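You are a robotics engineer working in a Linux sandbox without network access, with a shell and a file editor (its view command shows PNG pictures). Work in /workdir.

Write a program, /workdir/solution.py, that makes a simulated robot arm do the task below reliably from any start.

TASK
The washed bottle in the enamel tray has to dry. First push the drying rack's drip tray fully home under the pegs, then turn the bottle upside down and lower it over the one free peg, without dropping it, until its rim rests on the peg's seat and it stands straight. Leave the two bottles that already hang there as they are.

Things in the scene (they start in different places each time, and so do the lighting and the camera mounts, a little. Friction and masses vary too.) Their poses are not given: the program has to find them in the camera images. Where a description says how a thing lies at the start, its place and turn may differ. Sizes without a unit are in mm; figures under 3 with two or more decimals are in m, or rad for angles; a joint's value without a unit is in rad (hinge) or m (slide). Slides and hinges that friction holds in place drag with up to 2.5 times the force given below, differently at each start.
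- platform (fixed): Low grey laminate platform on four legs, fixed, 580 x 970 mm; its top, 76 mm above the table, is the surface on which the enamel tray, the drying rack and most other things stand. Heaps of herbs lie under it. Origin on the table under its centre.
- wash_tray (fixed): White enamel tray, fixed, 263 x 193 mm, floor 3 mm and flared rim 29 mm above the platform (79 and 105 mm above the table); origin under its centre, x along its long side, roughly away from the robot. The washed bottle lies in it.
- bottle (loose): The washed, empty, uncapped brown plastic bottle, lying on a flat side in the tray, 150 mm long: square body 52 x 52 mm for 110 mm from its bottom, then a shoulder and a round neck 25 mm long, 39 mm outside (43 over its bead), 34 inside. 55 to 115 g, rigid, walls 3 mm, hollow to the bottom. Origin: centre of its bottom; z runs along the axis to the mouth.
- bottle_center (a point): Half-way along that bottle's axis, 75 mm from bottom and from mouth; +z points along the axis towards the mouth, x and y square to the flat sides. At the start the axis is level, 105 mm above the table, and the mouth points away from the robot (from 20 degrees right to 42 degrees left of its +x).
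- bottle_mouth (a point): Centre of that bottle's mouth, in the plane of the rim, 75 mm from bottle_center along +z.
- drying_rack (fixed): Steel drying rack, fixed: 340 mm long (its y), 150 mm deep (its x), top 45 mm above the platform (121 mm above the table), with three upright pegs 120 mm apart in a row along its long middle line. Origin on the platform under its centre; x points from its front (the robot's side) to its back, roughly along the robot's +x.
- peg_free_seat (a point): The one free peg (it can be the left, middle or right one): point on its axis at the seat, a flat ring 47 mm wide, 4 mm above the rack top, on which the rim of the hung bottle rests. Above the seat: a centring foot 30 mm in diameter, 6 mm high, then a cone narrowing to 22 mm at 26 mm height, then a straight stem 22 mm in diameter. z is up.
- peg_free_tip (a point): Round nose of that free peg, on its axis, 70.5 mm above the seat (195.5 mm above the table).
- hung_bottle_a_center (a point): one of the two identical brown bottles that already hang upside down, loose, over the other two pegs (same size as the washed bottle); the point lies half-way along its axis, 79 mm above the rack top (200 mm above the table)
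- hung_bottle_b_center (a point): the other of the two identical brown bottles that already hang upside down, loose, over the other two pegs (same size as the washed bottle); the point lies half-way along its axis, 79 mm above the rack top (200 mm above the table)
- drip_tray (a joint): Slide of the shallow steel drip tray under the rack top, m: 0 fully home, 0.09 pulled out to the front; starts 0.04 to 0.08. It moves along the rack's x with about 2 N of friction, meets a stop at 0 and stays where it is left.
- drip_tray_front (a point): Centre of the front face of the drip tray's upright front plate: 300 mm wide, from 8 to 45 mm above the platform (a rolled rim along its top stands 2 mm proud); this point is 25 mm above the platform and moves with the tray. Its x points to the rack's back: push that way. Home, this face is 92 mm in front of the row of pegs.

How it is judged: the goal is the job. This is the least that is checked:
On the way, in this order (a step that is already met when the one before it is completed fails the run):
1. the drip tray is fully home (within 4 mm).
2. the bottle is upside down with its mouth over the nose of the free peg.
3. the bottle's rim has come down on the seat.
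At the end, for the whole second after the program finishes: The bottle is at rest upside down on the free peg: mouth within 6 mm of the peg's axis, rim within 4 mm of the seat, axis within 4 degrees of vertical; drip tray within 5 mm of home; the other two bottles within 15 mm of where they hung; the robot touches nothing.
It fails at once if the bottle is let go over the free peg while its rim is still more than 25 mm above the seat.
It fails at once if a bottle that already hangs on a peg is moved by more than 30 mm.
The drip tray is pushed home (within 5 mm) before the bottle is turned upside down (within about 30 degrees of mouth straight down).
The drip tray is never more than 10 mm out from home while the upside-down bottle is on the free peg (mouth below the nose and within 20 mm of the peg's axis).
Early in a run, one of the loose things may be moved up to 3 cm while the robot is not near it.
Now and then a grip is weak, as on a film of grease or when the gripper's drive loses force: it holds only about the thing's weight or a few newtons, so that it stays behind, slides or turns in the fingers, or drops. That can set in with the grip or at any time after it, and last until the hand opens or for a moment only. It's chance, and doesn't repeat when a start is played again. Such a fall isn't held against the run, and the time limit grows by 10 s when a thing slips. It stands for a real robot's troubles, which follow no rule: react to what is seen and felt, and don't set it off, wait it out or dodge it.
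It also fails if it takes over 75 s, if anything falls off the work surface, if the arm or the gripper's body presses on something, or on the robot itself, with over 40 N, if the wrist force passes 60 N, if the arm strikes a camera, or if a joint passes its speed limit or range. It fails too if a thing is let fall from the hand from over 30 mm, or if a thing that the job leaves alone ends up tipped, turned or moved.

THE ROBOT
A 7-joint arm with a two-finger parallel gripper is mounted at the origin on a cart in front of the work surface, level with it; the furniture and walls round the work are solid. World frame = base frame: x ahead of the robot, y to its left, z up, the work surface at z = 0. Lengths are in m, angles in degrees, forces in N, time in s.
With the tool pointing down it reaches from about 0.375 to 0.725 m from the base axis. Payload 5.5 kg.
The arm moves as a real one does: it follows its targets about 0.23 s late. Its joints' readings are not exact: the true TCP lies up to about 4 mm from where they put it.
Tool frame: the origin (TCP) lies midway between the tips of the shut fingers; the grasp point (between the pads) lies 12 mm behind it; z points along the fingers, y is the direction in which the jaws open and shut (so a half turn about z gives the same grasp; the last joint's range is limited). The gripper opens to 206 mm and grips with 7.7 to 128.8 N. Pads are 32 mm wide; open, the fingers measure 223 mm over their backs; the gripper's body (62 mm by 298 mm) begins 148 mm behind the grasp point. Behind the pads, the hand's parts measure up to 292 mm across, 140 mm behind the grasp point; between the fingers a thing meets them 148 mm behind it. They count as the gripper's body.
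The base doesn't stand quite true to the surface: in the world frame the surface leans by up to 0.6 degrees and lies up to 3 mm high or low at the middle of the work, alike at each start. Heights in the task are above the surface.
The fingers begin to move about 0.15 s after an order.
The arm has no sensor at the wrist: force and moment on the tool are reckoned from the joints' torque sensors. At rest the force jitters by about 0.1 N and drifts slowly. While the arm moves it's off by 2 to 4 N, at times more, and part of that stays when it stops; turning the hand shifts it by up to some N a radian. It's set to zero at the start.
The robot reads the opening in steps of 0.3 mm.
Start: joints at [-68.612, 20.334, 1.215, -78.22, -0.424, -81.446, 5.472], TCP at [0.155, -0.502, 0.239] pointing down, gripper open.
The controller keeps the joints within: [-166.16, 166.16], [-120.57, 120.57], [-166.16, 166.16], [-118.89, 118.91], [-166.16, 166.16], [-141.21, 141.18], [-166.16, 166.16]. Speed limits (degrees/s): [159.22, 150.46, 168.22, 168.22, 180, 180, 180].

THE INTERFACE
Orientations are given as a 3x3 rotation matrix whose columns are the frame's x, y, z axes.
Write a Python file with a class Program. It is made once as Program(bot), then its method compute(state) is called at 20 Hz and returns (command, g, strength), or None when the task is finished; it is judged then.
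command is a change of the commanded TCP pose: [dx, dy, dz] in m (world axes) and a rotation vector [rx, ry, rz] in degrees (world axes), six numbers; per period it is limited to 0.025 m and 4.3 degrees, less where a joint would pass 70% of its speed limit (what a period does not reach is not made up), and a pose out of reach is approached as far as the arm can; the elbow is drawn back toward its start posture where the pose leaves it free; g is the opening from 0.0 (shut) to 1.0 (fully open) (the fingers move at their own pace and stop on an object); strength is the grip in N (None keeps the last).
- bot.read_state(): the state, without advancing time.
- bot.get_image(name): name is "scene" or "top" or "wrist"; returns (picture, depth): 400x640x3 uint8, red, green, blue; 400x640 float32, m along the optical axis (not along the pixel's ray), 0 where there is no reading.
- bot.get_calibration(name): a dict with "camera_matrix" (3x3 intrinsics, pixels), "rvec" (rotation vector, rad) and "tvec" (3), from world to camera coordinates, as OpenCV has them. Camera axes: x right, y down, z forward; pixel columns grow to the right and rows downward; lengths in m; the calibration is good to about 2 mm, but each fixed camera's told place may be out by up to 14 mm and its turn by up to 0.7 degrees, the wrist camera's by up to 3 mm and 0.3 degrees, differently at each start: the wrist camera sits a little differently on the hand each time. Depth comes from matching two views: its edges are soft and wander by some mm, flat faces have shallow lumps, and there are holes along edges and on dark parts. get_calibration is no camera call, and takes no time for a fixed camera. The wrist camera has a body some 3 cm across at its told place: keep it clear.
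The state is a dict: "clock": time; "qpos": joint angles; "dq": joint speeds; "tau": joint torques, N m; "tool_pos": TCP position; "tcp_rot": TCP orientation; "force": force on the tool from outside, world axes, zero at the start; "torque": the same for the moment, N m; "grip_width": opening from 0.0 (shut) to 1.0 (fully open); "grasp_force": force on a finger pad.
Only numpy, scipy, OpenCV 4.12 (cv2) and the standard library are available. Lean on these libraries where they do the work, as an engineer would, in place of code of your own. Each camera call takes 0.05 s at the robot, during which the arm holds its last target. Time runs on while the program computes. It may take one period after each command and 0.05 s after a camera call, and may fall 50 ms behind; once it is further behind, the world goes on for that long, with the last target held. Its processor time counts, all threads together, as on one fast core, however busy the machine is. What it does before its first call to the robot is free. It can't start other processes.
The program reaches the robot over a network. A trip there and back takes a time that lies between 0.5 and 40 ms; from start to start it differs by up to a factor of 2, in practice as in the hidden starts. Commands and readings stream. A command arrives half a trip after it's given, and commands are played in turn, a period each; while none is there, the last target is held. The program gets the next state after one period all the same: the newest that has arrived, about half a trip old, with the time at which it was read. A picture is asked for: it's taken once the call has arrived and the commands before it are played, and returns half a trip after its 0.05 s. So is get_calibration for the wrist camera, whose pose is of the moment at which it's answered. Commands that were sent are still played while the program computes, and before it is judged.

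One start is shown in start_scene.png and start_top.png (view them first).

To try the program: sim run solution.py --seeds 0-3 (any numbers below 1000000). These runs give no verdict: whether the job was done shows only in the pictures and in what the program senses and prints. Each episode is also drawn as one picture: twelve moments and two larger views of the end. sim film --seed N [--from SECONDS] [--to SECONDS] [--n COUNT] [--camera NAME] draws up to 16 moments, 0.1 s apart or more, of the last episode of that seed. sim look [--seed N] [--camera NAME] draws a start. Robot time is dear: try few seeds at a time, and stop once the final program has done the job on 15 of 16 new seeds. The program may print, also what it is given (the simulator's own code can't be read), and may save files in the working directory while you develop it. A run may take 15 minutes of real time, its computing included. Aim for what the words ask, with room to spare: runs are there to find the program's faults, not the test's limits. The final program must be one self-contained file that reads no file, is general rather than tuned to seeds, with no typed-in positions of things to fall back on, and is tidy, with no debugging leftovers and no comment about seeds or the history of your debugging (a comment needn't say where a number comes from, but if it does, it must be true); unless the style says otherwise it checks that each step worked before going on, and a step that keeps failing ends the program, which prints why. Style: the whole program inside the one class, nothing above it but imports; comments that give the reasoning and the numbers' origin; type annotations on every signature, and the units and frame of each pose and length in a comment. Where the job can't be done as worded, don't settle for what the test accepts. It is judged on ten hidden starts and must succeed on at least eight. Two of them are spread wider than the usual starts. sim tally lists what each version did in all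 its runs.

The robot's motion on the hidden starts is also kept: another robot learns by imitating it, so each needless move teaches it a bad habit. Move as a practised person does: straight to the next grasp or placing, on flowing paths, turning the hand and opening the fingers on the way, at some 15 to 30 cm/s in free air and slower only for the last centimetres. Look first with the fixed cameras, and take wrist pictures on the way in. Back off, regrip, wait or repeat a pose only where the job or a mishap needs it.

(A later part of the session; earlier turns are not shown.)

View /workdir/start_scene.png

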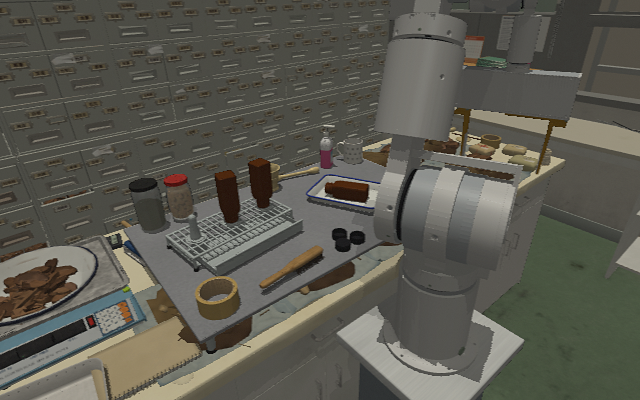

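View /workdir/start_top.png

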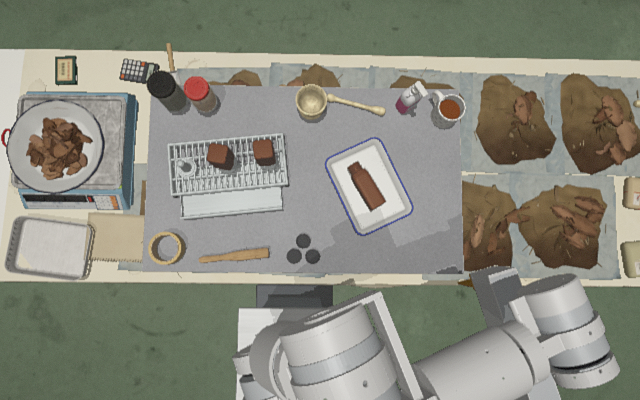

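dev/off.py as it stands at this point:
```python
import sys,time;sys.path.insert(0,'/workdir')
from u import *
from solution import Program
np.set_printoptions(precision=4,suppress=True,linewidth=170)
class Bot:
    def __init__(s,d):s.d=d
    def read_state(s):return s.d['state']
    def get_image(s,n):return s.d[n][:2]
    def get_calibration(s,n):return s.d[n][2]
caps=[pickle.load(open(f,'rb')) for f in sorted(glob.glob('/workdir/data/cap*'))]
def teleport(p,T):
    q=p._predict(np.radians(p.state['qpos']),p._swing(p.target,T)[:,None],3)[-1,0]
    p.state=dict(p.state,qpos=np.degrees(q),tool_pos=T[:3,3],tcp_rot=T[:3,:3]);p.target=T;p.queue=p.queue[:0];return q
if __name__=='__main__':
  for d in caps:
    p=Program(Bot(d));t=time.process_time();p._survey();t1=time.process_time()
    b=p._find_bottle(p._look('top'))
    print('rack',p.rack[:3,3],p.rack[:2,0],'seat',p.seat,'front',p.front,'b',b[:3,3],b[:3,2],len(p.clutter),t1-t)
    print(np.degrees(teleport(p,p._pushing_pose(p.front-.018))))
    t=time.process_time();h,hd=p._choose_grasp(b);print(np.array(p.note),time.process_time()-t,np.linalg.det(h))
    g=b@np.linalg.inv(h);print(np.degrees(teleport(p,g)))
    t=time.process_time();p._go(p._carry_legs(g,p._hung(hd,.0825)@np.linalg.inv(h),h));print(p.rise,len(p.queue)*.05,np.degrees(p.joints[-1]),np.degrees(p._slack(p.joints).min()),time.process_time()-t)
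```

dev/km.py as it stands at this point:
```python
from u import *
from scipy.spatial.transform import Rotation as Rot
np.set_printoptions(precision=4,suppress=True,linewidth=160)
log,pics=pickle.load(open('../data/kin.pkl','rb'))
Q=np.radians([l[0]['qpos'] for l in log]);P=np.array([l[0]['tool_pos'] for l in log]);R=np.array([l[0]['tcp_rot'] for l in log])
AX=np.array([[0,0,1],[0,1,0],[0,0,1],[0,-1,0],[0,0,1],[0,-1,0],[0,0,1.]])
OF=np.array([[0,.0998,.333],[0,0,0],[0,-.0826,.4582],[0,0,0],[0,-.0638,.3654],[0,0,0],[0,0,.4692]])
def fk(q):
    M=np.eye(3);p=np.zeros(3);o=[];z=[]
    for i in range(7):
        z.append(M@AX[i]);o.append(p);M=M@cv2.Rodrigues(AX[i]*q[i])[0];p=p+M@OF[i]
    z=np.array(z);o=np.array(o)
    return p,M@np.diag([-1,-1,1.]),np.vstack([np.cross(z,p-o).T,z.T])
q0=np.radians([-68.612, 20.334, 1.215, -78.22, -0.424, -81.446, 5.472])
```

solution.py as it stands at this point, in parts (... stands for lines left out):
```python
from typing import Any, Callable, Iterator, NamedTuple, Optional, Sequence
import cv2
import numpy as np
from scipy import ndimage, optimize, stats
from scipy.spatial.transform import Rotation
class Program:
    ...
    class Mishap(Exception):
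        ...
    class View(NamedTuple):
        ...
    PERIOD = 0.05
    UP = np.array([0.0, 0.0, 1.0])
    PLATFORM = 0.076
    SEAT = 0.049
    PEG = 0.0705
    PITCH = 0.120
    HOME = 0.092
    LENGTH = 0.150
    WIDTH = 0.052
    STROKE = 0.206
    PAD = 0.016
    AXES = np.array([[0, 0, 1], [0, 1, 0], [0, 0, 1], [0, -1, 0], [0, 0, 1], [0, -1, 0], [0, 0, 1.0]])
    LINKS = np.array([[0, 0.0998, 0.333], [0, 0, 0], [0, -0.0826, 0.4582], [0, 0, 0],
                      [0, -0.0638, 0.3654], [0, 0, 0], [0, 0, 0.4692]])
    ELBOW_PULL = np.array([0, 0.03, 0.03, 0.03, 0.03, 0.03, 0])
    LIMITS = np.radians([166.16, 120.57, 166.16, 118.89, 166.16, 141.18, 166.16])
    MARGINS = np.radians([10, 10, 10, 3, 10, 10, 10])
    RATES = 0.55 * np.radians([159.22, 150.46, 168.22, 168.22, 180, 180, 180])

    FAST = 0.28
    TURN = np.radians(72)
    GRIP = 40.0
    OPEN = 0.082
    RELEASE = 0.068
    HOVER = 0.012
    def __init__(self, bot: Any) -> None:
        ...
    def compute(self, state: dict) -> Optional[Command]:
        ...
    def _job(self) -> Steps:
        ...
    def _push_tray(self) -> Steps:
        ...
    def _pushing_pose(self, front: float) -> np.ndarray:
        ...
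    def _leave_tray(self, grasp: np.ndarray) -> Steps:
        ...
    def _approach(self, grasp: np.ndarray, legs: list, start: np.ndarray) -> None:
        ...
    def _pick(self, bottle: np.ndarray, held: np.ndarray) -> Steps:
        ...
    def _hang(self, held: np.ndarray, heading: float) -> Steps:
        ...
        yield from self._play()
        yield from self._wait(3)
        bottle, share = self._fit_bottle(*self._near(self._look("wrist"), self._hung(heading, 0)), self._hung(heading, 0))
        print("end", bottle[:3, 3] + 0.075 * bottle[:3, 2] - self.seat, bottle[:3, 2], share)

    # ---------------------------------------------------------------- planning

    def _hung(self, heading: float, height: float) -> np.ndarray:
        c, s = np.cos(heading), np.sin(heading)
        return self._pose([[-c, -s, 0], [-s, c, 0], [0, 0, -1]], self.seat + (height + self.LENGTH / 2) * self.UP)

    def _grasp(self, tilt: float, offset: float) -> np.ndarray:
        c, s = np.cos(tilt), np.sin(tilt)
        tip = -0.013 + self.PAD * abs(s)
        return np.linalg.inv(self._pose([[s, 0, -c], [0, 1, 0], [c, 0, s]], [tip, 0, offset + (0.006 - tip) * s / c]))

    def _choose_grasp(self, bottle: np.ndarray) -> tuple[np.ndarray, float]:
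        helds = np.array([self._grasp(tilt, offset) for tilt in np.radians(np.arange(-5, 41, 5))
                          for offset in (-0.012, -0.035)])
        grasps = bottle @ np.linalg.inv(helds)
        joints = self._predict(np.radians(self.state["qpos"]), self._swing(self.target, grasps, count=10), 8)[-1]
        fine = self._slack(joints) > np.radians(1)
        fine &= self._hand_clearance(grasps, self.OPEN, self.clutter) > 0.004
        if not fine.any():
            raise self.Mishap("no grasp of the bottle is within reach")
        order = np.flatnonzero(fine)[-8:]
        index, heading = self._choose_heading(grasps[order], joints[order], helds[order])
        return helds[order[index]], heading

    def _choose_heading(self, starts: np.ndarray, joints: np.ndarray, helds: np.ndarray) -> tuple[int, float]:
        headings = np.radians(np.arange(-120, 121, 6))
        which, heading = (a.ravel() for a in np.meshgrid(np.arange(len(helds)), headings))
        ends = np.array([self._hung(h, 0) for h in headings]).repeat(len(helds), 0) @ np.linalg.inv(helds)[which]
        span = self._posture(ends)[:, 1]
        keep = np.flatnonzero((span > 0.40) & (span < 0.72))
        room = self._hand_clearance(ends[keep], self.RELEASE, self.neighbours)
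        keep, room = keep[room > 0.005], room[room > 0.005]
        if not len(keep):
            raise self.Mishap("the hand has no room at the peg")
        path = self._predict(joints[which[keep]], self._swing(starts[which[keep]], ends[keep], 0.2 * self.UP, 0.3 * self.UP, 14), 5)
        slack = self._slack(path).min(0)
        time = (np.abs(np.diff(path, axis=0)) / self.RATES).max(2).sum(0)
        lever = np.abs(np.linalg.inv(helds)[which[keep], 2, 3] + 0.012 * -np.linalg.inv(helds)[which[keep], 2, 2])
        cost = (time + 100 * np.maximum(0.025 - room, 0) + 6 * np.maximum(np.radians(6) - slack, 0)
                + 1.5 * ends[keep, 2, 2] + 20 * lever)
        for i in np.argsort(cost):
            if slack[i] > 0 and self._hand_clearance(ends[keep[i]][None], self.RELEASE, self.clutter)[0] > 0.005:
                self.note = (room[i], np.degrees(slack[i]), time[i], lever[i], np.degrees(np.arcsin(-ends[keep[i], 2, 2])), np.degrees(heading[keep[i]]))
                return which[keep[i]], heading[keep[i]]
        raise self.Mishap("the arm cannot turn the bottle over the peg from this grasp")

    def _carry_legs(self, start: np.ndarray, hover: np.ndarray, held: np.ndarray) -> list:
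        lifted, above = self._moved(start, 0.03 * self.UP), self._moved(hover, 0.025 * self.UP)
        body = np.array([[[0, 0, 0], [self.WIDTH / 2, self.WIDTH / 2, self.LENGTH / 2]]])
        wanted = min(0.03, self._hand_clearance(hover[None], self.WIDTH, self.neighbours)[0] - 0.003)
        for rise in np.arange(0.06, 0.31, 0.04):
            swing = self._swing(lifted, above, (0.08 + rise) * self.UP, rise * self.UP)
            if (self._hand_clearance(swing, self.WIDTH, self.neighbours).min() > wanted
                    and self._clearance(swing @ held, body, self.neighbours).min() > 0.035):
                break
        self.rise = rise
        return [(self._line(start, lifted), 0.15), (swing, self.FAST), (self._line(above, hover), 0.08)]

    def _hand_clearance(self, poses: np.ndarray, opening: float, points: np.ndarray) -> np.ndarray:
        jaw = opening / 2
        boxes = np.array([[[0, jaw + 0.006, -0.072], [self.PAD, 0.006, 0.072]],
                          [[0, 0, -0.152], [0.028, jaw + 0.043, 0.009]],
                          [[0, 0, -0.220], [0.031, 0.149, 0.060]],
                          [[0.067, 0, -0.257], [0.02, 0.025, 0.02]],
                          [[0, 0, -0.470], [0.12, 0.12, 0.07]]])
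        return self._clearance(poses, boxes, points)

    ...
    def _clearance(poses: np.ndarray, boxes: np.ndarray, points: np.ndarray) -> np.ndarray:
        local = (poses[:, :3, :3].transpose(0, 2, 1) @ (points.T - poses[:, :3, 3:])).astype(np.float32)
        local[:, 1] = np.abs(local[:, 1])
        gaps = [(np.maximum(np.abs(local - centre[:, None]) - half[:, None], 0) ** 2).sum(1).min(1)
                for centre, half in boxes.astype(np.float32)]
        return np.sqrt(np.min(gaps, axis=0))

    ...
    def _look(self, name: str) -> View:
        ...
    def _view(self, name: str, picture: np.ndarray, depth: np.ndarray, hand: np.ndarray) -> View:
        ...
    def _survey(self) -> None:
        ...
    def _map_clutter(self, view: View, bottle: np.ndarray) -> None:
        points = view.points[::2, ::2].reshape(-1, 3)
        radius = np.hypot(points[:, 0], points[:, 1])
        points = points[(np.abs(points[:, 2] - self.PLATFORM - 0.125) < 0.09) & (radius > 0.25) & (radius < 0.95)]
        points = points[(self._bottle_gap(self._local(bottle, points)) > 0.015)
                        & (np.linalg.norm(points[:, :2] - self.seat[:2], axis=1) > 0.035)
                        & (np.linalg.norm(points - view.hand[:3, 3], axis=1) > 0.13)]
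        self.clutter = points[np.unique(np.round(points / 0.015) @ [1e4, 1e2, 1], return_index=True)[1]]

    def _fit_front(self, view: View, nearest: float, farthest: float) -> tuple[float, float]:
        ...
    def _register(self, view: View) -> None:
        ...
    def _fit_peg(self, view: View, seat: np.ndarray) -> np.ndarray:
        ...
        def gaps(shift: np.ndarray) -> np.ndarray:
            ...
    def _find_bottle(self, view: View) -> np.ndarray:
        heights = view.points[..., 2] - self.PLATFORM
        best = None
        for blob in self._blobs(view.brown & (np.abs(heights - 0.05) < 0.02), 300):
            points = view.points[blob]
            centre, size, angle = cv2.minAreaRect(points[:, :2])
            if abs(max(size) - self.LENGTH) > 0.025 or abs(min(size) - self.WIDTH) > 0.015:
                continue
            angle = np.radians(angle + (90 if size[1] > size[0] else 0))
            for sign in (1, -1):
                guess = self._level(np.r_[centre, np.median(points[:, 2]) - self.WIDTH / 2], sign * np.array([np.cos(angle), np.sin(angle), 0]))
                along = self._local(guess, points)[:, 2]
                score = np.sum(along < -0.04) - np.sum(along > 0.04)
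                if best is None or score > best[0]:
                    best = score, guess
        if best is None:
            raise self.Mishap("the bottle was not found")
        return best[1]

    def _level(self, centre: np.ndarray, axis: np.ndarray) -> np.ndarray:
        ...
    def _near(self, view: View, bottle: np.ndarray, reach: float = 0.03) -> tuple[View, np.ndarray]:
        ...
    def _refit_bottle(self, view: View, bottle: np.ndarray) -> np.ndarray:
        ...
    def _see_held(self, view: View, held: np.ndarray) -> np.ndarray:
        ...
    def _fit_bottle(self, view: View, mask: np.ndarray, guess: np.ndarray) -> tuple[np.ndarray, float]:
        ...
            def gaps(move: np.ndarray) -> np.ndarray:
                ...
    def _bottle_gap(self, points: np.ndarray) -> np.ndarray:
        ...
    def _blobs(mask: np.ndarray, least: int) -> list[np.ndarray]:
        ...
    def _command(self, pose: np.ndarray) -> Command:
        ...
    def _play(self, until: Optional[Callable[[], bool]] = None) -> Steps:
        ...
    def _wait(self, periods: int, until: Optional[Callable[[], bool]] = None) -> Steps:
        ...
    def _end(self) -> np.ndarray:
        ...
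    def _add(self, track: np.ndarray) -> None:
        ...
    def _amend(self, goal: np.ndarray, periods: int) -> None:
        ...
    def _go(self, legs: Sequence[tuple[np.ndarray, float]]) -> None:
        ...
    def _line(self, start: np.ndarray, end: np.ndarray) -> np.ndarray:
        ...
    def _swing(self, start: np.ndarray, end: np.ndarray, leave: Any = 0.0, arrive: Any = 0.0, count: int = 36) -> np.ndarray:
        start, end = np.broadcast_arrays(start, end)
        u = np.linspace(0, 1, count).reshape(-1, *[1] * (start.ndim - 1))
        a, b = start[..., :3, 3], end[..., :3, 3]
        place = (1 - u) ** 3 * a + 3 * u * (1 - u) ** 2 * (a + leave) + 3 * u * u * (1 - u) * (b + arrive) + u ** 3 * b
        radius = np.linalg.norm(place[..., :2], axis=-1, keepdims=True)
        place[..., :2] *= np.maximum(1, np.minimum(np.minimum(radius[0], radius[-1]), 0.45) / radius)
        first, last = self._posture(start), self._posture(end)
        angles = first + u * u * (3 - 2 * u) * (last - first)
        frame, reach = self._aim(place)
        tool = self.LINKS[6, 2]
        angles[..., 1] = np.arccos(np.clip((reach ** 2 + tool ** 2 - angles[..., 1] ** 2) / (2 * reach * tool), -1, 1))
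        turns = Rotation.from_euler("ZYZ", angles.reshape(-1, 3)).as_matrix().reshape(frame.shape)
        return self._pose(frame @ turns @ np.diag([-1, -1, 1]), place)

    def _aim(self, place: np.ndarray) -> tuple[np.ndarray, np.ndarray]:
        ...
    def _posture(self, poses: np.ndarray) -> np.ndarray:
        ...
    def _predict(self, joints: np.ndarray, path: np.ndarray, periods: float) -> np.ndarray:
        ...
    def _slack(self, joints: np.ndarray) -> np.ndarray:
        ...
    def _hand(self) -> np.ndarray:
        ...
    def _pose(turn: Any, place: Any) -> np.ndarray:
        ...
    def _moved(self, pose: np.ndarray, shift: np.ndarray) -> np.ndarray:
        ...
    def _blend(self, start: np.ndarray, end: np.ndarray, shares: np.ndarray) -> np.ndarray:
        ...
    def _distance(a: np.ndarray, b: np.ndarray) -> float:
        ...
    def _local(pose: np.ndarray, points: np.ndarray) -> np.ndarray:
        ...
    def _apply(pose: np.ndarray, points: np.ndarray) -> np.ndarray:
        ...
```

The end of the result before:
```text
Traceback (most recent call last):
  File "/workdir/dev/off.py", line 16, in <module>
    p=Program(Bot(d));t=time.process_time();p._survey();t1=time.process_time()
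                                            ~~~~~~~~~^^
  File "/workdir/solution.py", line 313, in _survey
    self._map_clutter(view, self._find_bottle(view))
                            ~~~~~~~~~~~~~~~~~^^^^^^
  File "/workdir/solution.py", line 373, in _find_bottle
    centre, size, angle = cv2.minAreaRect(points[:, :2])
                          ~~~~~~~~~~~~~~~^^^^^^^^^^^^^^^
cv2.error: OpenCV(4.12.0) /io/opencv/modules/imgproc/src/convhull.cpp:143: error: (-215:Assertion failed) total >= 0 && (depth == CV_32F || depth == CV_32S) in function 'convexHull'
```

```bash
cd /workdir; sed -i 's/cv2.minAreaRect(points\[:, :2\])/cv2.minAreaRect(points[:, :2].astype(np.float32))/' solution.py; cd dev; OMP_NUM_THREADS=1 OPENBLAS_NUM_THREADS=1 python3 off.py
```

```text
rack [0.5887 0.2142 0.076 ] [0.9853 0.1706] seat [0.5887 0.2142 0.125 ] front -0.14490241294557166 b [ 0.5048 -0.1617  0.1018] [0.9532 0.3023 0.    ] 929 0.07147251199999993
[  20.6609   15.3423   11.6297 -108.4347   -3.6639  -56.5775   24.0845]
Traceback (most recent call last):
  File "/workdir/dev/off.py", line 20, in <module>
    t=time.process_time();h,hd=p._choose_grasp(b);print(np.array(p.note),time.process_time()-t,np.linalg.det(h))
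                               ~~~~~~~~~~~~~~~^^^
  File "/workdir/solution.py", line 205, in _choose_grasp
    index, heading = self._choose_heading(grasps[order], joints[order], helds[order])
                     ~~~~~~~~~~~~~~~~~~~~^^^^^^^^^^^^^^^^^^^^^^^^^^^^^^^^^^^^^^^^^^^^
  File "/workdir/solution.py", line 228, in _choose_heading
    raise self.Mishap("the arm cannot turn the bottle over the peg from this grasp")
solution.Program.Mishap: the arm cannot turn the bottle over the peg from this grasp
```

```bash
cd /workdir/dev; cat > o2.py <<'E'
from off import *
p=Program(Bot(caps[0]));p._survey();b=p._find_bottle(p._look('top'));teleport(p,p._pushing_pose(p.front-.018))
for tilt in (0,10,15,20,25):
    h=p._grasp(np.radians(tilt),-.012);g=b@np.linalg.inv(h)
    q=p._predict(np.radians(p.state['qpos']),p._swing(p.target,g[None],count=10),8)[-1];print('tilt',tilt,np.degrees(q).round(),p._posture(g))
    for hd in list(range(-70,-10,10))+[50,60,70,80]:
        e=p._hung(np.radians(hd),0)@np.linalg.inv(h)
        path=p._predict(q,p._swing(g[None],e[None],.2*p.UP,.3*p.UP,14),5)
        print('  ',hd,np.degrees(path[-1,0]).round(),np.degrees(path[:,0,3].min()).round(),p._posture(e),p._hand_clearance(e[None],.068,p.neighbours),p._hand_clearance(e[None],.068,p.clutter))
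E
python3 o2.py
```

```text
tilt 0 [[-12.  27.  -2. -94.   1. -60. -32.]] [ 0.      0.5669 -0.6303]
   -70 [  57.   82.    0.  -47.  -65. -118.  -45.] -94.0 [-1.5748  0.7843 -1.38  ] [0.] [0.]
   -60 [  60.   73.   -0.  -69.  -65. -108.  -34.] -94.0 [-1.6081  0.7182 -1.3771] [0.] [0.]
   -50 [ 63.  67.  -1. -87. -69. -99. -25.] -96.0 [-1.6434  0.6478 -1.3681] [0.] [0.]
   -40 [  65.   62.   -1. -102.  -75.  -93.  -15.] -103.0 [-1.6833  0.5739 -1.3513] [0.] [0.0043]
   -30 [  66.   59.   -1. -117.  -85.  -89.   -5.] -117.0 [-1.7316  0.4977 -1.3238] [0.0113] [0.005]
   -20 [  65.   57.   -3. -129.  -96.  -89.    7.] -130.0 [-1.7956  0.4211 -1.2788] [0.0237] [0.0072]
   50 [ -37.   57.   10. -124.   98.  -82.   -2.] -124.0 [1.8899 0.3468 1.2023] [0.0114] [0.0135]
   60 [ -38.   56.   11. -113.   87.  -81.   13.] -113.0 [1.7955 0.4212 1.279 ] [0.] [0.0001]
   70 [ -37.   57.   14. -100.   77.  -83.   25.] -101.0 [1.7315 0.4979 1.3239] [0.] [0.]
   80 [-36.  60.  18. -88.  68. -87.  37.] -94.0 [1.6832 0.5741 1.3514] [0.] [0.]
tilt 10 [[ -16.   21.   -4. -102.   10.  -49.  -43.]] [ 0.1214  0.5095 -0.6857]
   -70 [  55.   73.    6.  -52.  -63. -115.  -43.] -102.0 [-1.4026  0.7735 -1.3813] [0.] [0.]
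   -60 [  57.   64.    6.  -73.  -64. -105.  -35.] -102.0 [-1.4328  0.7071 -1.4081] [0.] [0.]
   -50 [ 59.  58.   6. -91. -69. -97. -27.] -104.0 [-1.4597  0.6362 -1.4308] [0.] [0.]
   -40 [  59.   52.    7. -107.  -76.  -91.  -20.] -111.0 [-1.4843  0.5615 -1.4501] [0.] [0.0062]
   -30 [  58.   47.    9. -121.  -85.  -87.  -11.] -122.0 [-1.5078  0.4842 -1.4664] [0.0113] [0.0193]
   -20 [  55.   44.   10. -135.  -98.  -87.   -2.] -135.0 [-1.5315  0.4058 -1.4795] [0.0237] [0.0311]
   50 [ -32.   44.    4. -126.   99.  -76.   10.] -126.0 [1.5574 0.3289 1.488 ] [0.0114] [0.0135]
   60 [ -33.   45.    6. -114.   86.  -76.   22.] -114.0 [1.5314 0.406  1.4795] [0.] [0.0001]
   70 [ -33.   47.   10. -102.   75.  -79.   33.] -102.0 [1.5078 0.4844 1.4664] [0.] [0.]
   80 [-33.  51.  14. -89.  66. -84.  42.] -102.0 [1.4843 0.5617 1.4501] [0.] [0.]
tilt 15 [[ -19.   19.   -4. -106.   16.  -44.  -50.]] [ 0.1895  0.4809 -0.7227]
   -70 [  53.   69.   10.  -55.  -62. -114.  -43.] -106.0 [-1.3164  0.768  -1.384 ] [0.] [0.]
   -60 [  55.   60.   10.  -76.  -64. -104.  -35.] -106.0 [-1.3445  0.7023 -1.4256] [0.] [0.]
   -50 [ 55.  53.  11. -93. -68. -96. -29.] -108.0 [-1.3664  0.632  -1.4643] [0.] [0.]
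   -40 [  55.   47.   13. -109.  -76.  -90.  -22.] -115.0 [-1.3827  0.5581 -1.5021] [0.] [0.0053]
   -30 [  52.   42.   16. -123.  -85.  -87.  -15.] -125.0 [-1.3927  0.4817 -1.5413] [0.0113] [0.0202]
   -20 [  46.   38.   19. -137.  -97.  -86.   -8.] -138.0 [-1.3942  0.4042 -1.5852] [0.0237] [0.0318]
   50 [ -28.   37.    1. -125.   98.  -71.   18.] -125.0 [1.3813 0.3284 1.6408] [0.0114] [0.0135]
   60 [ -30.   39.    4. -114.   85.  -73.   28.] -114.0 [1.3942 0.4044 1.5851] [0.] [0.001]
   70 [ -31.   43.    8. -102.   74.  -76.   37.] -106.0 [1.3927 0.4818 1.5412] [0.] [0.]
   80 [-30.  47.  12. -90.  65. -82.  45.] -106.0 [1.3827 0.5583 1.502 ] [0.] [0.]
tilt 20 [[ -22.   17.   -4. -110.   23.  -41.  -60.]] [ 0.2639  0.4529 -0.7673]
   -70 [  50.   64.   14.  -58.  -62. -113.  -42.] -110.0 [-1.2302  0.7625 -1.3882] [0.] [0.]
   -60 [  51.   56.   15.  -78.  -64. -103.  -36.] -110.0 [-1.2556  0.6979 -1.4442] [0.] [0.]
   -50 [ 50.  49.  17. -95. -69. -96. -30.] -112.0 [-1.2725  0.629  -1.4988] [0.] [0.]
   -40 [  48.   42.   21. -111.  -75.  -91.  -25.] -119.0 [-1.2804  0.5567 -1.555 ] [0.] [0.0049]
   -30 [  43.   37.   26. -125.  -84.  -87.  -19.] -128.0 [-1.2772  0.4821 -1.6166] [0.0113] [0.0202]
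   -20 [  35.   33.   33. -139.  -95.  -86.  -14.] -141.0 [-1.2574  0.4068 -1.6905] [0.0237] [0.0318]
   50 [ -25.   31.   -0. -124.   95.  -66.   26.] -124.0 [1.2088 0.3336 1.7899] [0.0108] [0.0148]
   60 [ -27.   34.    3. -113.   82.  -69.   35.] -113.0 [1.2575 0.4069 1.6903] [0.] [0.0003]
   70 [ -28.   38.    6. -102.   72.  -74.   42.] -110.0 [1.2772 0.4822 1.6165] [0.] [0.]
   80 [-28.  43.  10. -90.  63. -80.  49.] -110.0 [1.2804 0.5568 1.5548] [0.] [0.]
tilt 25 [[ -27.   16.   -4. -113.   32.  -38.  -71.]] [ 0.3462  0.4257 -0.8206]
   -70 [  47.   60.   19.  -61.  -62. -112.  -41.] -113.0 [-1.1437  0.757  -1.3937] [0.] [0.]
   -60 [  46.   51.   22.  -80.  -64. -104.  -36.] -113.0 [-1.1664  0.6942 -1.4639] [0.] [0.]
   -50 [ 44.  44.  26. -97. -69. -97. -32.] -115.0 [-1.1782  0.6273 -1.5341] [0.] [0.]
   -40 [  39.   38.   32. -113.  -75.  -92.  -27.] -122.0 [-1.178   0.5573 -1.6081] [0.] [0.0049]
   -30 [  31.   33.   41. -128.  -82.  -89.  -23.] -132.0 [-1.1624  0.4854 -1.6911] [0.0113] [0.0202]
   -20 [  18.   30.   56. -142.  -90.  -89.  -20.] -144.0 [-1.1239  0.4134 -1.7923] [0.0237] [0.0318]
   50 [ -22.   25.   -0. -123.   91.  -59.   36.] -123.0 [1.0469 0.3443 1.9283] [0.0101] [0.015]
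   60 [ -24.   30.    3. -112.   79.  -65.   43.] -113.0 [1.124  0.4136 1.792 ] [0.] [0.0003]
   70 [ -25.   34.    6. -101.   69.  -71.   48.] -113.0 [1.1624 0.4856 1.6909] [0.] [0.]
   80 [-26.  39.   9. -90.  60. -78.  53.] -113.0 [1.178  0.5575 1.6079] [0.] [0.]
```

```bash
cd /workdir/dev; cat > o3.py <<'E'
from km import *
o=[]
for i,cam in((5,'scene'),(5,'top'),(4,'top'),(3,'top'),(0,'top')):
    d=pics[i];s=d['state'];im,dep,cal=d[cam];C=cloud(dep,cal)[dep>0];col=im[dep>0][:,::-1]
    q=np.radians(s['qpos']);q[6]=0;p,M,J=fk(q)
    L=(C-p)@M;k=(np.abs(L[:,0])<.2)&(np.abs(L[:,1])<.2)&(L[:,2]<-.2)&(L[:,2]>-.6);L=L[k]
    row=[]
    for a,b in((0,2),(1,2)):
        I=np.zeros((400,400,3),np.uint8);I[((L[:,b]+.6)*1000).astype(int),((L[:,a]+.2)*1000).astype(int)]=255
        I=cv2.dilate(I,np.ones((2,2)));I[::50,:,0]=255;I[:,::50,0]=255;I[:,200,2]=255;I[131,:,2]=255;row.append(I)
    o.append(np.vstack(row))
cv2.imwrite('../pics/a.png',np.hstack(o))
E
python3 o3.py
```

View /workdir/pics/a.png

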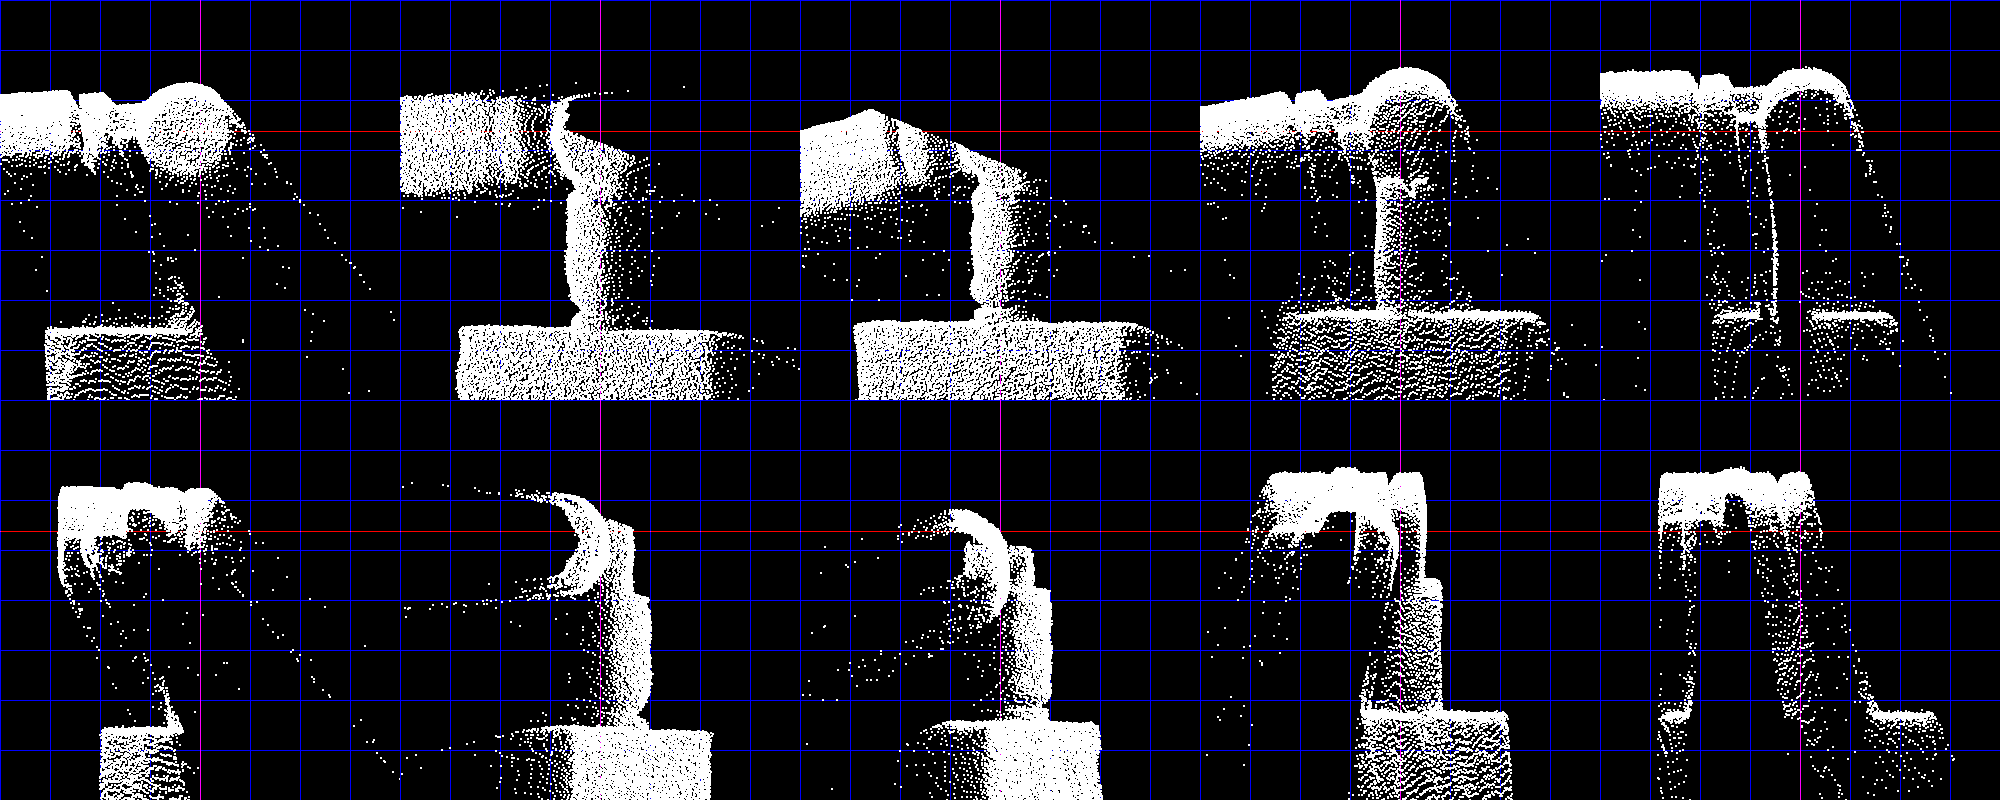

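```bash
cd /workdir; python3 - <<'E'
s=open('solution.py').read()
a=s.index("    def _choose_grasp(");b=s.index("    def _carry_legs(")
s=s[:a]+'''    def _choose_grasp(self, bottle: np.ndarray) -> tuple[np.ndarray, float]:
        tilts, offsets = np.radians(np.arange(0, 46, 5)), (-0.010, -0.030, -0.050)
        helds = np.array([self._grasp(tilt, offset) for offset in offsets for tilt in tilts])
        grasps = bottle @ np.linalg.inv(helds)
        joints = self._predict(np.radians(self.state["qpos"]), self._swing(self.target, grasps, count=8), 8)[-1]
        fine = self._slack(joints) > np.radians(2)
        fine[fine] = self._hand_clearance(grasps[fine], self.OPEN, self.clutter) > 0.003
        rows = [len(tilts) * i + np.flatnonzero(row) for i, row in enumerate(fine.reshape(len(offsets), -1)) if row.any()]
        if not rows:
            raise self.Mishap("no grasp of the bottle is within reach")
        picks = np.unique([row[[0, len(row) // 2, -1]] for row in rows])
        index, heading = self._choose_heading(grasps[picks], joints[picks], helds[picks])
        return helds[picks[index]], heading

    def _choose_heading(self, starts: np.ndarray, joints: np.ndarray, helds: np.ndarray) -> tuple[int, float]:
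        steps = np.radians(np.r_[-75:-33:3, 26:63:3])
        which, heading = (a.ravel() for a in np.meshgrid(np.arange(len(helds)), steps + np.arctan2(self.seat[1], self.seat[0])))
        hands = np.linalg.inv(helds)[which]
        ends = self._hung(heading, 0) @ hands
        room = self._hand_clearance(ends, self.WIDTH, self.neighbours)
        keep = np.flatnonzero((room > 0.005) & (self._posture(ends)[:, 1] > 0.34))
        if not len(keep):
            raise self.Mishap("the hand has no room at the peg")
        which, heading, hands, ends, room = which[keep], heading[keep], hands[keep], ends[keep], room[keep]
        descent = np.array([self._hung(heading, height) @ hands for height in (0.11, 0.08, 0.04, 0)])
        swing = self._swing(starts[which], descent[0], 0.2 * self.UP, 0.2 * self.UP, 9)
        path = self._predict(joints[which], np.concatenate([swing, descent[1:]]), 9)
        slack = np.degrees(self._slack(path[1:]).min(0))
        time = (np.abs(np.diff(path, axis=0)) / self.RATES).max(2).sum(0)
        lever = np.abs(hands[:, 2, 3] - 0.02 * hands[:, 2, 2])
        cost = (time + 3 * np.maximum(1 - room / 0.025, 0) ** 2 + 1.5 * np.maximum(1 - slack / 6, 0) ** 2
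                + 2 * ends[:, 2, 2] + 20 * lever)
        for i in np.argsort(cost):
            if slack[i] > 0 and self._hand_clearance(ends[i][None], self.WIDTH, self.clutter)[0] > 0.015:
                self.note = (room[i], slack[i], time[i], lever[i], np.degrees(np.arcsin(-ends[i, 2, 2])), np.degrees(heading[i]))
                return which[i], heading[i]
        raise self.Mishap("the arm cannot turn the bottle over the peg from this grasp")

'''+s[b:]
a=s.index("    def _hung(");b=s.index("    def _grasp(")
s=s[:a]+'''    def _hung(self, heading: Any, height: float) -> np.ndarray:
        turn = Rotation.from_rotvec(np.multiply.outer(heading, self.UP)).as_matrix() * [-1, 1, -1]
        return self._pose(turn, np.broadcast_to(self.seat + (height + self.LENGTH / 2) * self.UP, turn.shape[:-1]))

'''+s[b:]
s=s.replace("[[0, 0, -0.470], [0.12, 0.12, 0.07]]","[[0, 0, -0.470], [0.075, 0.145, 0.055]]")
s=s.replace("[[0, jaw + 0.006, -0.072], [self.PAD, 0.006, 0.072]]","[[0, jaw + 0.005, -0.072], [self.PAD, 0.005, 0.072]]")
s=s.replace("MARGINS = np.radians([10, 10, 10, 3, 10, 10, 10])","MARGINS = np.radians([10, 10, 10, 1.5, 10, 10, 10])")
s=s.replace("""        frame, reach = self._aim(place)
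""","""        angles[..., 1] += 0.02 * np.sin(np.pi * u[..., 0]) * np.abs(last - first)[..., 0]
        frame, reach = self._aim(place)
""")
s=s.replace("""        local = (poses[:, :3, :3].transpose(0, 2, 1) @ (points.T - poses[:, :3, 3:])).astype(np.float32)""","""        local = (poses[:, :3, :3].transpose(0, 2, 1) @ (points.T - poses[:, :3, 3:])).astype(np.float32)""")
s=s.replace("""                        & (np.linalg.norm(points[:, :2] - self.seat[:2], axis=1) > 0.035)
""","""                        & ((np.abs(self._local(self.rack, points)[:, :2]) > [0.06, 0.18]).any(1) | (points[:, 2] < self.seat[2] + 0.005))
""")
open('solution.py','w').write(s)
E
cd dev; export OMP_NUM_THREADS=1 OPENBLAS_NUM_THREADS=1; python3 off.py
cat > mc.py <<'E'
from off import *
from scipy.spatial.transform import Rotation as Rot
rng=np.random.default_rng(0)
p=Program(Bot(caps[0]));p._survey();st0=p.state;T0=p.target
L=p._local(p.rack,p.clutter);cl=p.clutter[~((np.abs(L[:,0]+.04)<.17)&(np.abs(L[:,1])<.22))&~((p.clutter[:,1]<-.03)&(p.clutter[:,0]<.7))]
ring=0.034*np.array([[np.cos(a),np.sin(a)] for a in np.radians(np.arange(0,360,15))])
for k in range(int(sys.argv[1])):
    p.state,p.target,p.clutter=st0,T0,cl
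    yaw=rng.uniform(-14,14);p.rack=p._pose(Rot.from_euler('z',yaw,degrees=True).as_matrix(),[rng.uniform(.55,.63),rng.uniform(.07,.25),.076])
    f=0 if k%2 else rng.choice([-1,1]);pg=lambda i:p.rack[:3,3]+i*.12*p.rack[:3,1]+[0,0,.049]
    p.seat=pg(f);p.neighbours=np.array([pg(i)+[*r,h] for i in(-1,0,1) if i!=f for r in ring for h in(.06,.09,.12,.15)])
    by=np.radians(rng.uniform(-20,45));b=p._level(np.array([rng.uniform(.41,.57),rng.uniform(-.38,-.15),.105]),np.array([np.cos(by),np.sin(by),0]))
    q=teleport(p,p._pushing_pose(-.092-.08-.018));s0=np.degrees(p._slack(q))
    print(f'{f:2d}',p.rack[:2,3].round(2),round(yaw),b[:2,3].round(2),round(np.degrees(by)),'push',round(s0,1),end=' ')
    t=time.process_time()
    try:h,hd=p._choose_grasp(b)
    except p.Mishap as m:print(m);continue
    t=time.process_time()-t;g=b@np.linalg.inv(h);teleport(p,g)
    p._go(p._carry_legs(g,p._hung(hd,.0825)@np.linalg.inv(h),h));print(np.array(p.note).round(3),round(p.rise,2),round(len(p.queue)*.05,1),np.degrees(p._slack(p.joints).min()).round(1),round(t,2))
E
python3 mc.py 60
```

```text
rack [0.5887 0.2142 0.076 ] [0.9853 0.1706] seat [0.5887 0.2142 0.125 ] front -0.14490241294557166 b [ 0.5048 -0.1617  0.1018] [0.9532 0.3023 0.    ] 825 0.03449443399999996
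[  20.6609   15.3423   11.6297 -108.4347   -3.6639  -56.5775   24.0844]
[  0.0095   5.8605   1.3079   0.0112  15.     -37.0108] 0.024465964000000007 1.0
[ -18.406    18.902    -4.1478 -106.1546   15.6436  -44.4095  -49.9887]
0.18000000000000002 3.4000000000000004 [  51.8454   36.6877   17.1814 -112.7256  -76.7971  -92.1497  -28.7846] 4.644281295483693 0.01590548600000008
rack [0.6104 0.2331 0.076 ] [ 0.9861 -0.1662] seat [0.6104 0.2331 0.125 ] front -0.13128986721141764 b [ 0.5642 -0.3206  0.1001] [0.8945 0.447  0.    ] 824 0.10242910299999997
[ 27.2129  22.6403  11.4002 -97.4426  -5.0196 -60.4145  49.8049]
[  0.0248  25.4841   1.5439   0.0165  45.     -45.1028] 0.027516546000000197 1.0
[ -67.7567   35.1589   14.5382  -93.8629   45.9632  -55.3262 -111.0574]
0.22000000000000003 3.8000000000000003 [ 26.3609  27.3959  40.6766 -91.5205 -58.3063 -91.4283 -56.5125] 23.527137041855095 0.018243419999999677
rack [0.6202 0.0809 0.076 ] [0.9999 0.0129] seat [0.6186 0.2008 0.125 ] front -0.130384696017169 b [ 0.5408 -0.2619  0.1023] [0.9994 0.0351 0.    ] 891 0.03573341499999971
[   8.2363   16.9941    9.3859 -106.0842   -3.2515  -57.1785   18.2425]
[  0.0599  16.126    1.2527   0.0119  20.     -54.0131] 0.026357607000000005 1.0
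[ -28.9947   22.0063   -1.3918 -102.6453   17.4825  -39.5475  -44.2023]
0.22000000000000003 3.6 [ 49.4069  45.9005  14.0082 -84.6478 -67.2846 -99.5809 -42.2614] 14.74467054045119 0.018350918999999966
rack [0.5655 0.1638 0.076 ] [ 0.9797 -0.2006] seat [0.5414 0.0462 0.125 ] front -0.1427520589445841 b [ 0.4587 -0.3031  0.0998] [0.623  0.7822 0.    ] 840 0.04625844300000015
[  24.5579   14.3421   10.5854 -109.8626   -3.1439  -56.0696   48.1483]
[ 0.0726 20.788   2.1675  0.0165 45.     66.879 ] 0.05276376999999988 1.0
[ -73.9207   41.8727   18.3449  -81.4582   30.4462  -77.4405 -121.6503]
0.06 3.5500000000000003 [-32.863   17.6692   5.5649 -89.4376  43.8584 -80.7499  75.1336] 27.952350556134398 0.012943609999999772
rack [0.5962 0.1368 0.076 ] [ 0.9809 -0.1946] seat [0.5729 0.0191 0.125 ] front -0.1522002561111197 b [ 0.4987 -0.3324  0.1006] [ 0.9984 -0.0568 -0.    ] 822 0.13147273199999976
[  20.7568   15.3506   10.0338 -108.4449   -3.1718  -56.4688   43.412 ]
[ 0.0625  9.0192  1.2509  0.0119 20.     51.913 ] 0.02813646599999986 1.0
[ -37.5527   22.5075   -1.578  -101.9882   18.8146  -40.5674  -48.4174]
0.06 3.3000000000000003 [ -48.3837   27.1053    3.3911 -105.2543   69.1422  -80.8463   48.1798] 12.135667064698474 0.014033136000000113
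rack [0.6094 0.1314 0.076 ] [ 0.9948 -0.1017] seat [0.6216 0.2507 0.125 ] front -0.1263380023287989 b [ 0.4148 -0.3777  0.1002] [0.9999 0.0144 0.    ] 898 0.150330297
[  16.1411   18.0668   10.0248 -104.4882   -3.6596  -57.7561   33.4696]
[  0.0556   5.9931   1.9878   0.0165  45.     -53.0309] 0.030308166000000192 1.0
[ -77.2681   25.3945    1.0528 -114.3465   63.5349  -49.8022 -124.598 ]
0.22000000000000003 4.15 [  24.4122   36.7947   49.8447  -78.7949  -63.4517 -105.2969  -53.0689] 3.0434851478639775 0.018264403999999956
-1 [0.57 0.08] 4 [ 0.56 -0.24] 33 push -2.1 [ 0.057 23.214  1.619  0.013 25.    57.82 ] 0.06 3.5 24.0 0.03
 0 [0.59 0.24] 6 [ 0.41 -0.18] 33 push 7.8 [  0.02    8.175   1.292   0.01   -0.    -35.122] 0.18 3.4 7.3 0.03
-1 [0.61 0.1 ] -13 [ 0.5  -0.31] 36 push 6.8 [ 0.068 25.593  2.145  0.016 45.    60.494] 0.06 3.5 26.2 0.03
 0 [0.55 0.09] -2 [ 0.51 -0.24] 24 push -3.8 [  0.017   9.989   1.718   0.056  45.    -59.505] 0.22 3.6 7.5 0.03
-1 [0.63 0.25] -3 [ 0.52 -0.29] 22 push 16.2 [  0.017   6.286   1.597   0.016  45.    -42.5  ] 0.06 3.1 12.7 0.03
 0 [0.61 0.16] -10 [ 0.49 -0.18] 0 push 9.4 [  0.028   6.928   1.245   0.011  15.    -44.848] 0.18 3.5 6.6 0.03
 1 [0.58 0.17] 12 [ 0.51 -0.3 ] 1 push 1.3 [  0.054   5.673   1.7     0.015  35.    -35.327] 0.22 3.9 4.2 0.03
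 0 [0.62 0.11] -3 [ 0.42 -0.19] 21 push 6.6 [  0.015   4.986   1.323   0.011  10.    -46.879] 0.18 3.3 4.5 0.02
-1 [0.57 0.23] 8 [ 0.43 -0.28] 2 push 3.4 [ 0.063  5.054  1.519  0.013 25.    72.533] 0.06 3.2 3.0 0.02
 0 [0.57 0.08] 8 [ 0.44 -0.36] 6 push -2.6 [ 0.02   5.063  2.384  0.016 45.    45.948] 0.22 3.9 6.1 0.03
-1 [0.57 0.19] 2 [ 0.56 -0.3 ] -7 push 2.9 [ 0.059 13.258  1.135  0.012 20.    60.001] 0.06 3.2 16.4 0.03
 0 [0.6  0.24] -11 [ 0.56 -0.27] 9 push 14.3 [  0.027   5.377   1.722   0.016  45.    -44.466] 0.22 3.7 3.2 0.03
 1 [0.6  0.25] -2 [ 0.53 -0.27] 10 push 11.8 [  0.048   5.872   1.757   0.016  40.    -16.576] 0.22 4.2 4.3 0.03
 0 [0.61 0.14] 1 [ 0.52 -0.17] 28 push 6.1 [  0.02    4.838   1.715   0.036  45.    -40.721] 0.22 3.7 2.9 0.03
 1 [0.61 0.24] -11 [ 0.41 -0.18] 43 push 15.3 [  0.05   12.13    1.896   0.016  45.    -45.642] 0.22 3.9 8.9 0.03
 0 [0.63 0.1 ] 13 [ 0.55 -0.19] 43 push 6.1 [  0.022  24.086   1.493   0.056  45.    -66.22 ] 0.22 3.2 21.7 0.03
-1 [0.57 0.21] -1 [ 0.5  -0.28] -3 push 4.5 [ 0.062 12.391  1.175  0.011 15.    62.44 ] 0.06 3.2 14.5 0.03
 0 [0.55 0.2 ] 12 [ 0.41 -0.21] 20 push -0.8 [ 0.009  2.62   1.882  0.053 25.    61.036] 0.22 4.0 1.5 0.02
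 1 [0.61 0.16] -14 [ 0.42 -0.19] 40 push 10.9 [  0.051  11.241   1.841   0.016  45.    -51.408] 0.22 3.7 8.1 0.03
 0 [0.58 0.15] -12 [ 0.5  -0.32] 43 push 4.8 [  0.027   7.686   1.505   0.016  45.    -45.678] 0.22 3.6 7.7 0.03
-1 [0.62 0.11] -7 [ 0.5  -0.25] -1 push 7.5 [ 0.059  6.272  1.362  0.013 25.    49.207] 0.06 3.3 4.9 0.03
 0 [0.59 0.12] 9 [ 0.54 -0.24] 7 push 1.9 [ 0.02   3.614  1.724  0.034 30.    49.583] 0.22 3.9 4.9 0.03
-1 [0.58 0.17] 13 [ 0.55 -0.35] 19 push 1.2 [ 0.056 22.834  1.572  0.013 25.    63.947] 0.06 3.4 26.9 0.03
 0 [0.62 0.08] -3 [ 0.48 -0.19] 33 push 5.7 [  0.017   4.552   1.709   0.036  45.    -46.884] 0.22 3.6 6.2 0.03
-1 [0.58 0.08] -14 [ 0.52 -0.16] -2 push 2.1 [ 0.066  5.994  1.164  0.012 20.    55.631] 0.06 3.2 4.3 0.03
 0 [0.62 0.08] -10 [ 0.48 -0.27] 5 push 6.8 [  0.02    6.167   1.285   0.011  15.    -49.574] 0.18 3.4 4.9 0.02
 1 [0.61 0.13] 13 [ 0.55 -0.18] -2 push 4.5 [  0.063   4.811   1.339   0.013  25.    -52.475] 0.22 3.6 3.3 0.03
 0 [0.58 0.25] 0 [ 0.44 -0.18] 1 push 8.1 [  0.026   5.302   1.27    0.011  10.    -36.67 ] 0.18 3.6 6.2 0.02
 1 [0.6  0.24] 9 [ 0.55 -0.32] 29 push 9.0 [  0.05   23.302   1.65    0.016  45.    -28.321] 0.22 4.2 23.5 0.03
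 0 [0.6 0.2] -10 [ 0.47 -0.17] -9 push 11.2 [  0.032   9.38    1.194   0.011  10.    -41.785] 0.18 3.6 8.9 0.02
 1 [0.6 0.1] 2 [ 0.49 -0.36] 14 push 2.1 [  0.058  17.073   1.653   0.016  45.    -54.221] 0.22 3.9 14.5 0.03
 0 [0.6  0.07] 13 [ 0.57 -0.24] 30 push 1.5 [ 0.025 10.933  2.287  0.016 45.    47.811] 0.22 4.0 15.9 0.03
 1 [0.57 0.19] -5 [ 0.51 -0.16] 18 push 3.7 [  0.049   5.868   1.491   0.013  25.    -37.647] 0.22 3.6 4.4 0.03
 0 [0.59 0.2 ] -12 [ 0.47 -0.37] -8 push 10.5 [  0.028   5.289   1.651   0.015  35.    -43.932] 0.22 3.9 3.7 0.03
-1 [0.56 0.14] 6 [ 0.49 -0.17] 37 push -2.5 [ 0.059 13.449  1.704  0.013 25.    64.194] 0.06 3.5 11.8 0.03
 0 [0.62 0.09] 7 [ 0.42 -0.18] -15 push 5.4 [ 0.018  3.868  1.284  0.011 10.    49.481] 0.22 3.8 2.7 0.02
-1 [0.59 0.1 ] 4 [ 0.52 -0.27] 1 push 0.9 [ 0.053 11.745  1.234  0.012 20.    48.054] 0.06 3.3 14.0 0.02
 0 [0.61 0.09] 0 [ 0.44 -0.19] 18 push 4.2 [  0.005   4.715   1.298   0.011  10.    -48.953] 0.18 3.4 3.6 0.02
 1 [0.63 0.1 ] 0 [ 0.54 -0.27] 43 push 7.1 [  0.058  28.517   1.502   0.016  45.    -55.506] 0.22 3.6 27.0 0.03
 0 [0.6  0.19] 9 [ 0.42 -0.19] 39 push 5.0 [ 0.02   4.789  2.665  0.016 45.    46.439] 0.22 4.1 7.5 0.03
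-1 [0.58 0.25] -3 [ 0.48 -0.18] 12 push 9.1 [ 0.064  5.802  1.342  0.012 20.    62.783] 0.06 3.3 4.3 0.03
 0 [0.61 0.21] -12 [ 0.46 -0.2 ] 32 push 13.3 [  0.034   7.929   1.803   0.016  45.    -40.734] 0.18 3.4 5.5 0.03
 1 [0.58 0.15] -8 [ 0.43 -0.29] 15 push 3.4 [  0.052   5.941   2.007   0.016  45.    -51.07 ] 0.22 4.0 2.8 0.03
 0 [0.61 0.22] -14 [ 0.52 -0.19] -11 push 15.7 [  0.03    5.725   1.208   0.012  20.    -45.877] 0.18 3.6 4.7 0.03
-1 [0.62 0.15] 13 [ 0.49 -0.21] 43 push 5.8 [ 0.056 19.059  2.262  0.016 45.    64.63 ] 0.06 3.5 17.8 0.03
 0 [0.59 0.23] 12 [ 0.46 -0.2 ] 26 push 5.3 [ 0.024  2.845  2.682  0.016 45.    46.977] 0.22 4.0 1.7 0.03
 1 [0.56 0.14] 2 [ 0.49 -0.28] -15 push -1.9 [  0.051   6.239   1.288   0.012  20.    -37.801] 0.22 3.9 7.0 0.03
 0 [0.6  0.09] -2 [ 0.52 -0.19] 41 push 2.3 [  0.021   7.132   1.574   0.056  45.    -48.23 ] 0.3 3.6 9.9 0.03
-1 [0.6  0.08] 11 [ 0.54 -0.26] 17 push 1.4 [ 0.053 18.053  1.534  0.013 25.    55.26 ] 0.06 3.4 16.6 0.03
 0 [0.63 0.13] 9 [ 0.47 -0.21] -9 push 7.3 [ 0.014  5.735  1.215  0.011 10.    52.934] 0.22 3.8 7.6 0.02
 1 [0.6  0.09] -2 [ 0.45 -0.34] 27 push 2.3 [  0.057  22.615   1.669   0.016  45.    -55.485] 0.22 3.8 20.0 0.03
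 0 [0.6  0.16] 10 [ 0.42 -0.22] 38 push 3.1 [ 0.021  5.61   2.589  0.016 45.    46.797] 0.22 4.1 8.7 0.03
-1 [0.56 0.19] -5 [ 0.56 -0.33] 1 push 3.5 [ 0.067 17.223  1.339  0.013 25.    66.394] 0.06 3.2 19.7 0.03
 0 [0.55 0.1 ] 0 [ 0.54 -0.25] 37 push -4.0 [  0.018   7.431   1.516   0.056  45.    -52.79 ] 0.22 3.4 7.4 0.03
-1 [0.59 0.07] -8 [ 0.52 -0.23] 26 push 2.4 [ 0.063 17.764  1.6    0.013 25.    57.383] 0.06 3.5 16.3 0.03
 0 [0.56 0.11] 3 [ 0.47 -0.15] 17 push -3.3 [  0.008   0.223   1.236   0.01   -0.    -45.376] 0.3 3.8 -2.4 0.02
 1 [0.56 0.18] 12 [ 0.46 -0.22] -11 push -0.8 [  0.057   5.767   1.272   0.011  15.    -40.352] 0.18 3.7 4.9 0.03
 0 [0.58 0.11] 11 [ 0.5  -0.27] 33 push -0.8 [ 0.024  4.926  2.416  0.016 45.    46.075] 0.22 4.0 8.9 0.03
 1 [0.56 0.07] -7 [ 0.44 -0.16] 18 push -3.2 [  0.055   4.966   1.37    0.011  15.    -56.353] 0.3 3.7 3.6 0.03
 0 [0.59 0.14] -11 [ 0.53 -0.23] -5 push 5.2 [  0.026   8.67    1.195   0.011  15.    -46.471] 0.18 3.6 7.4 0.03
```

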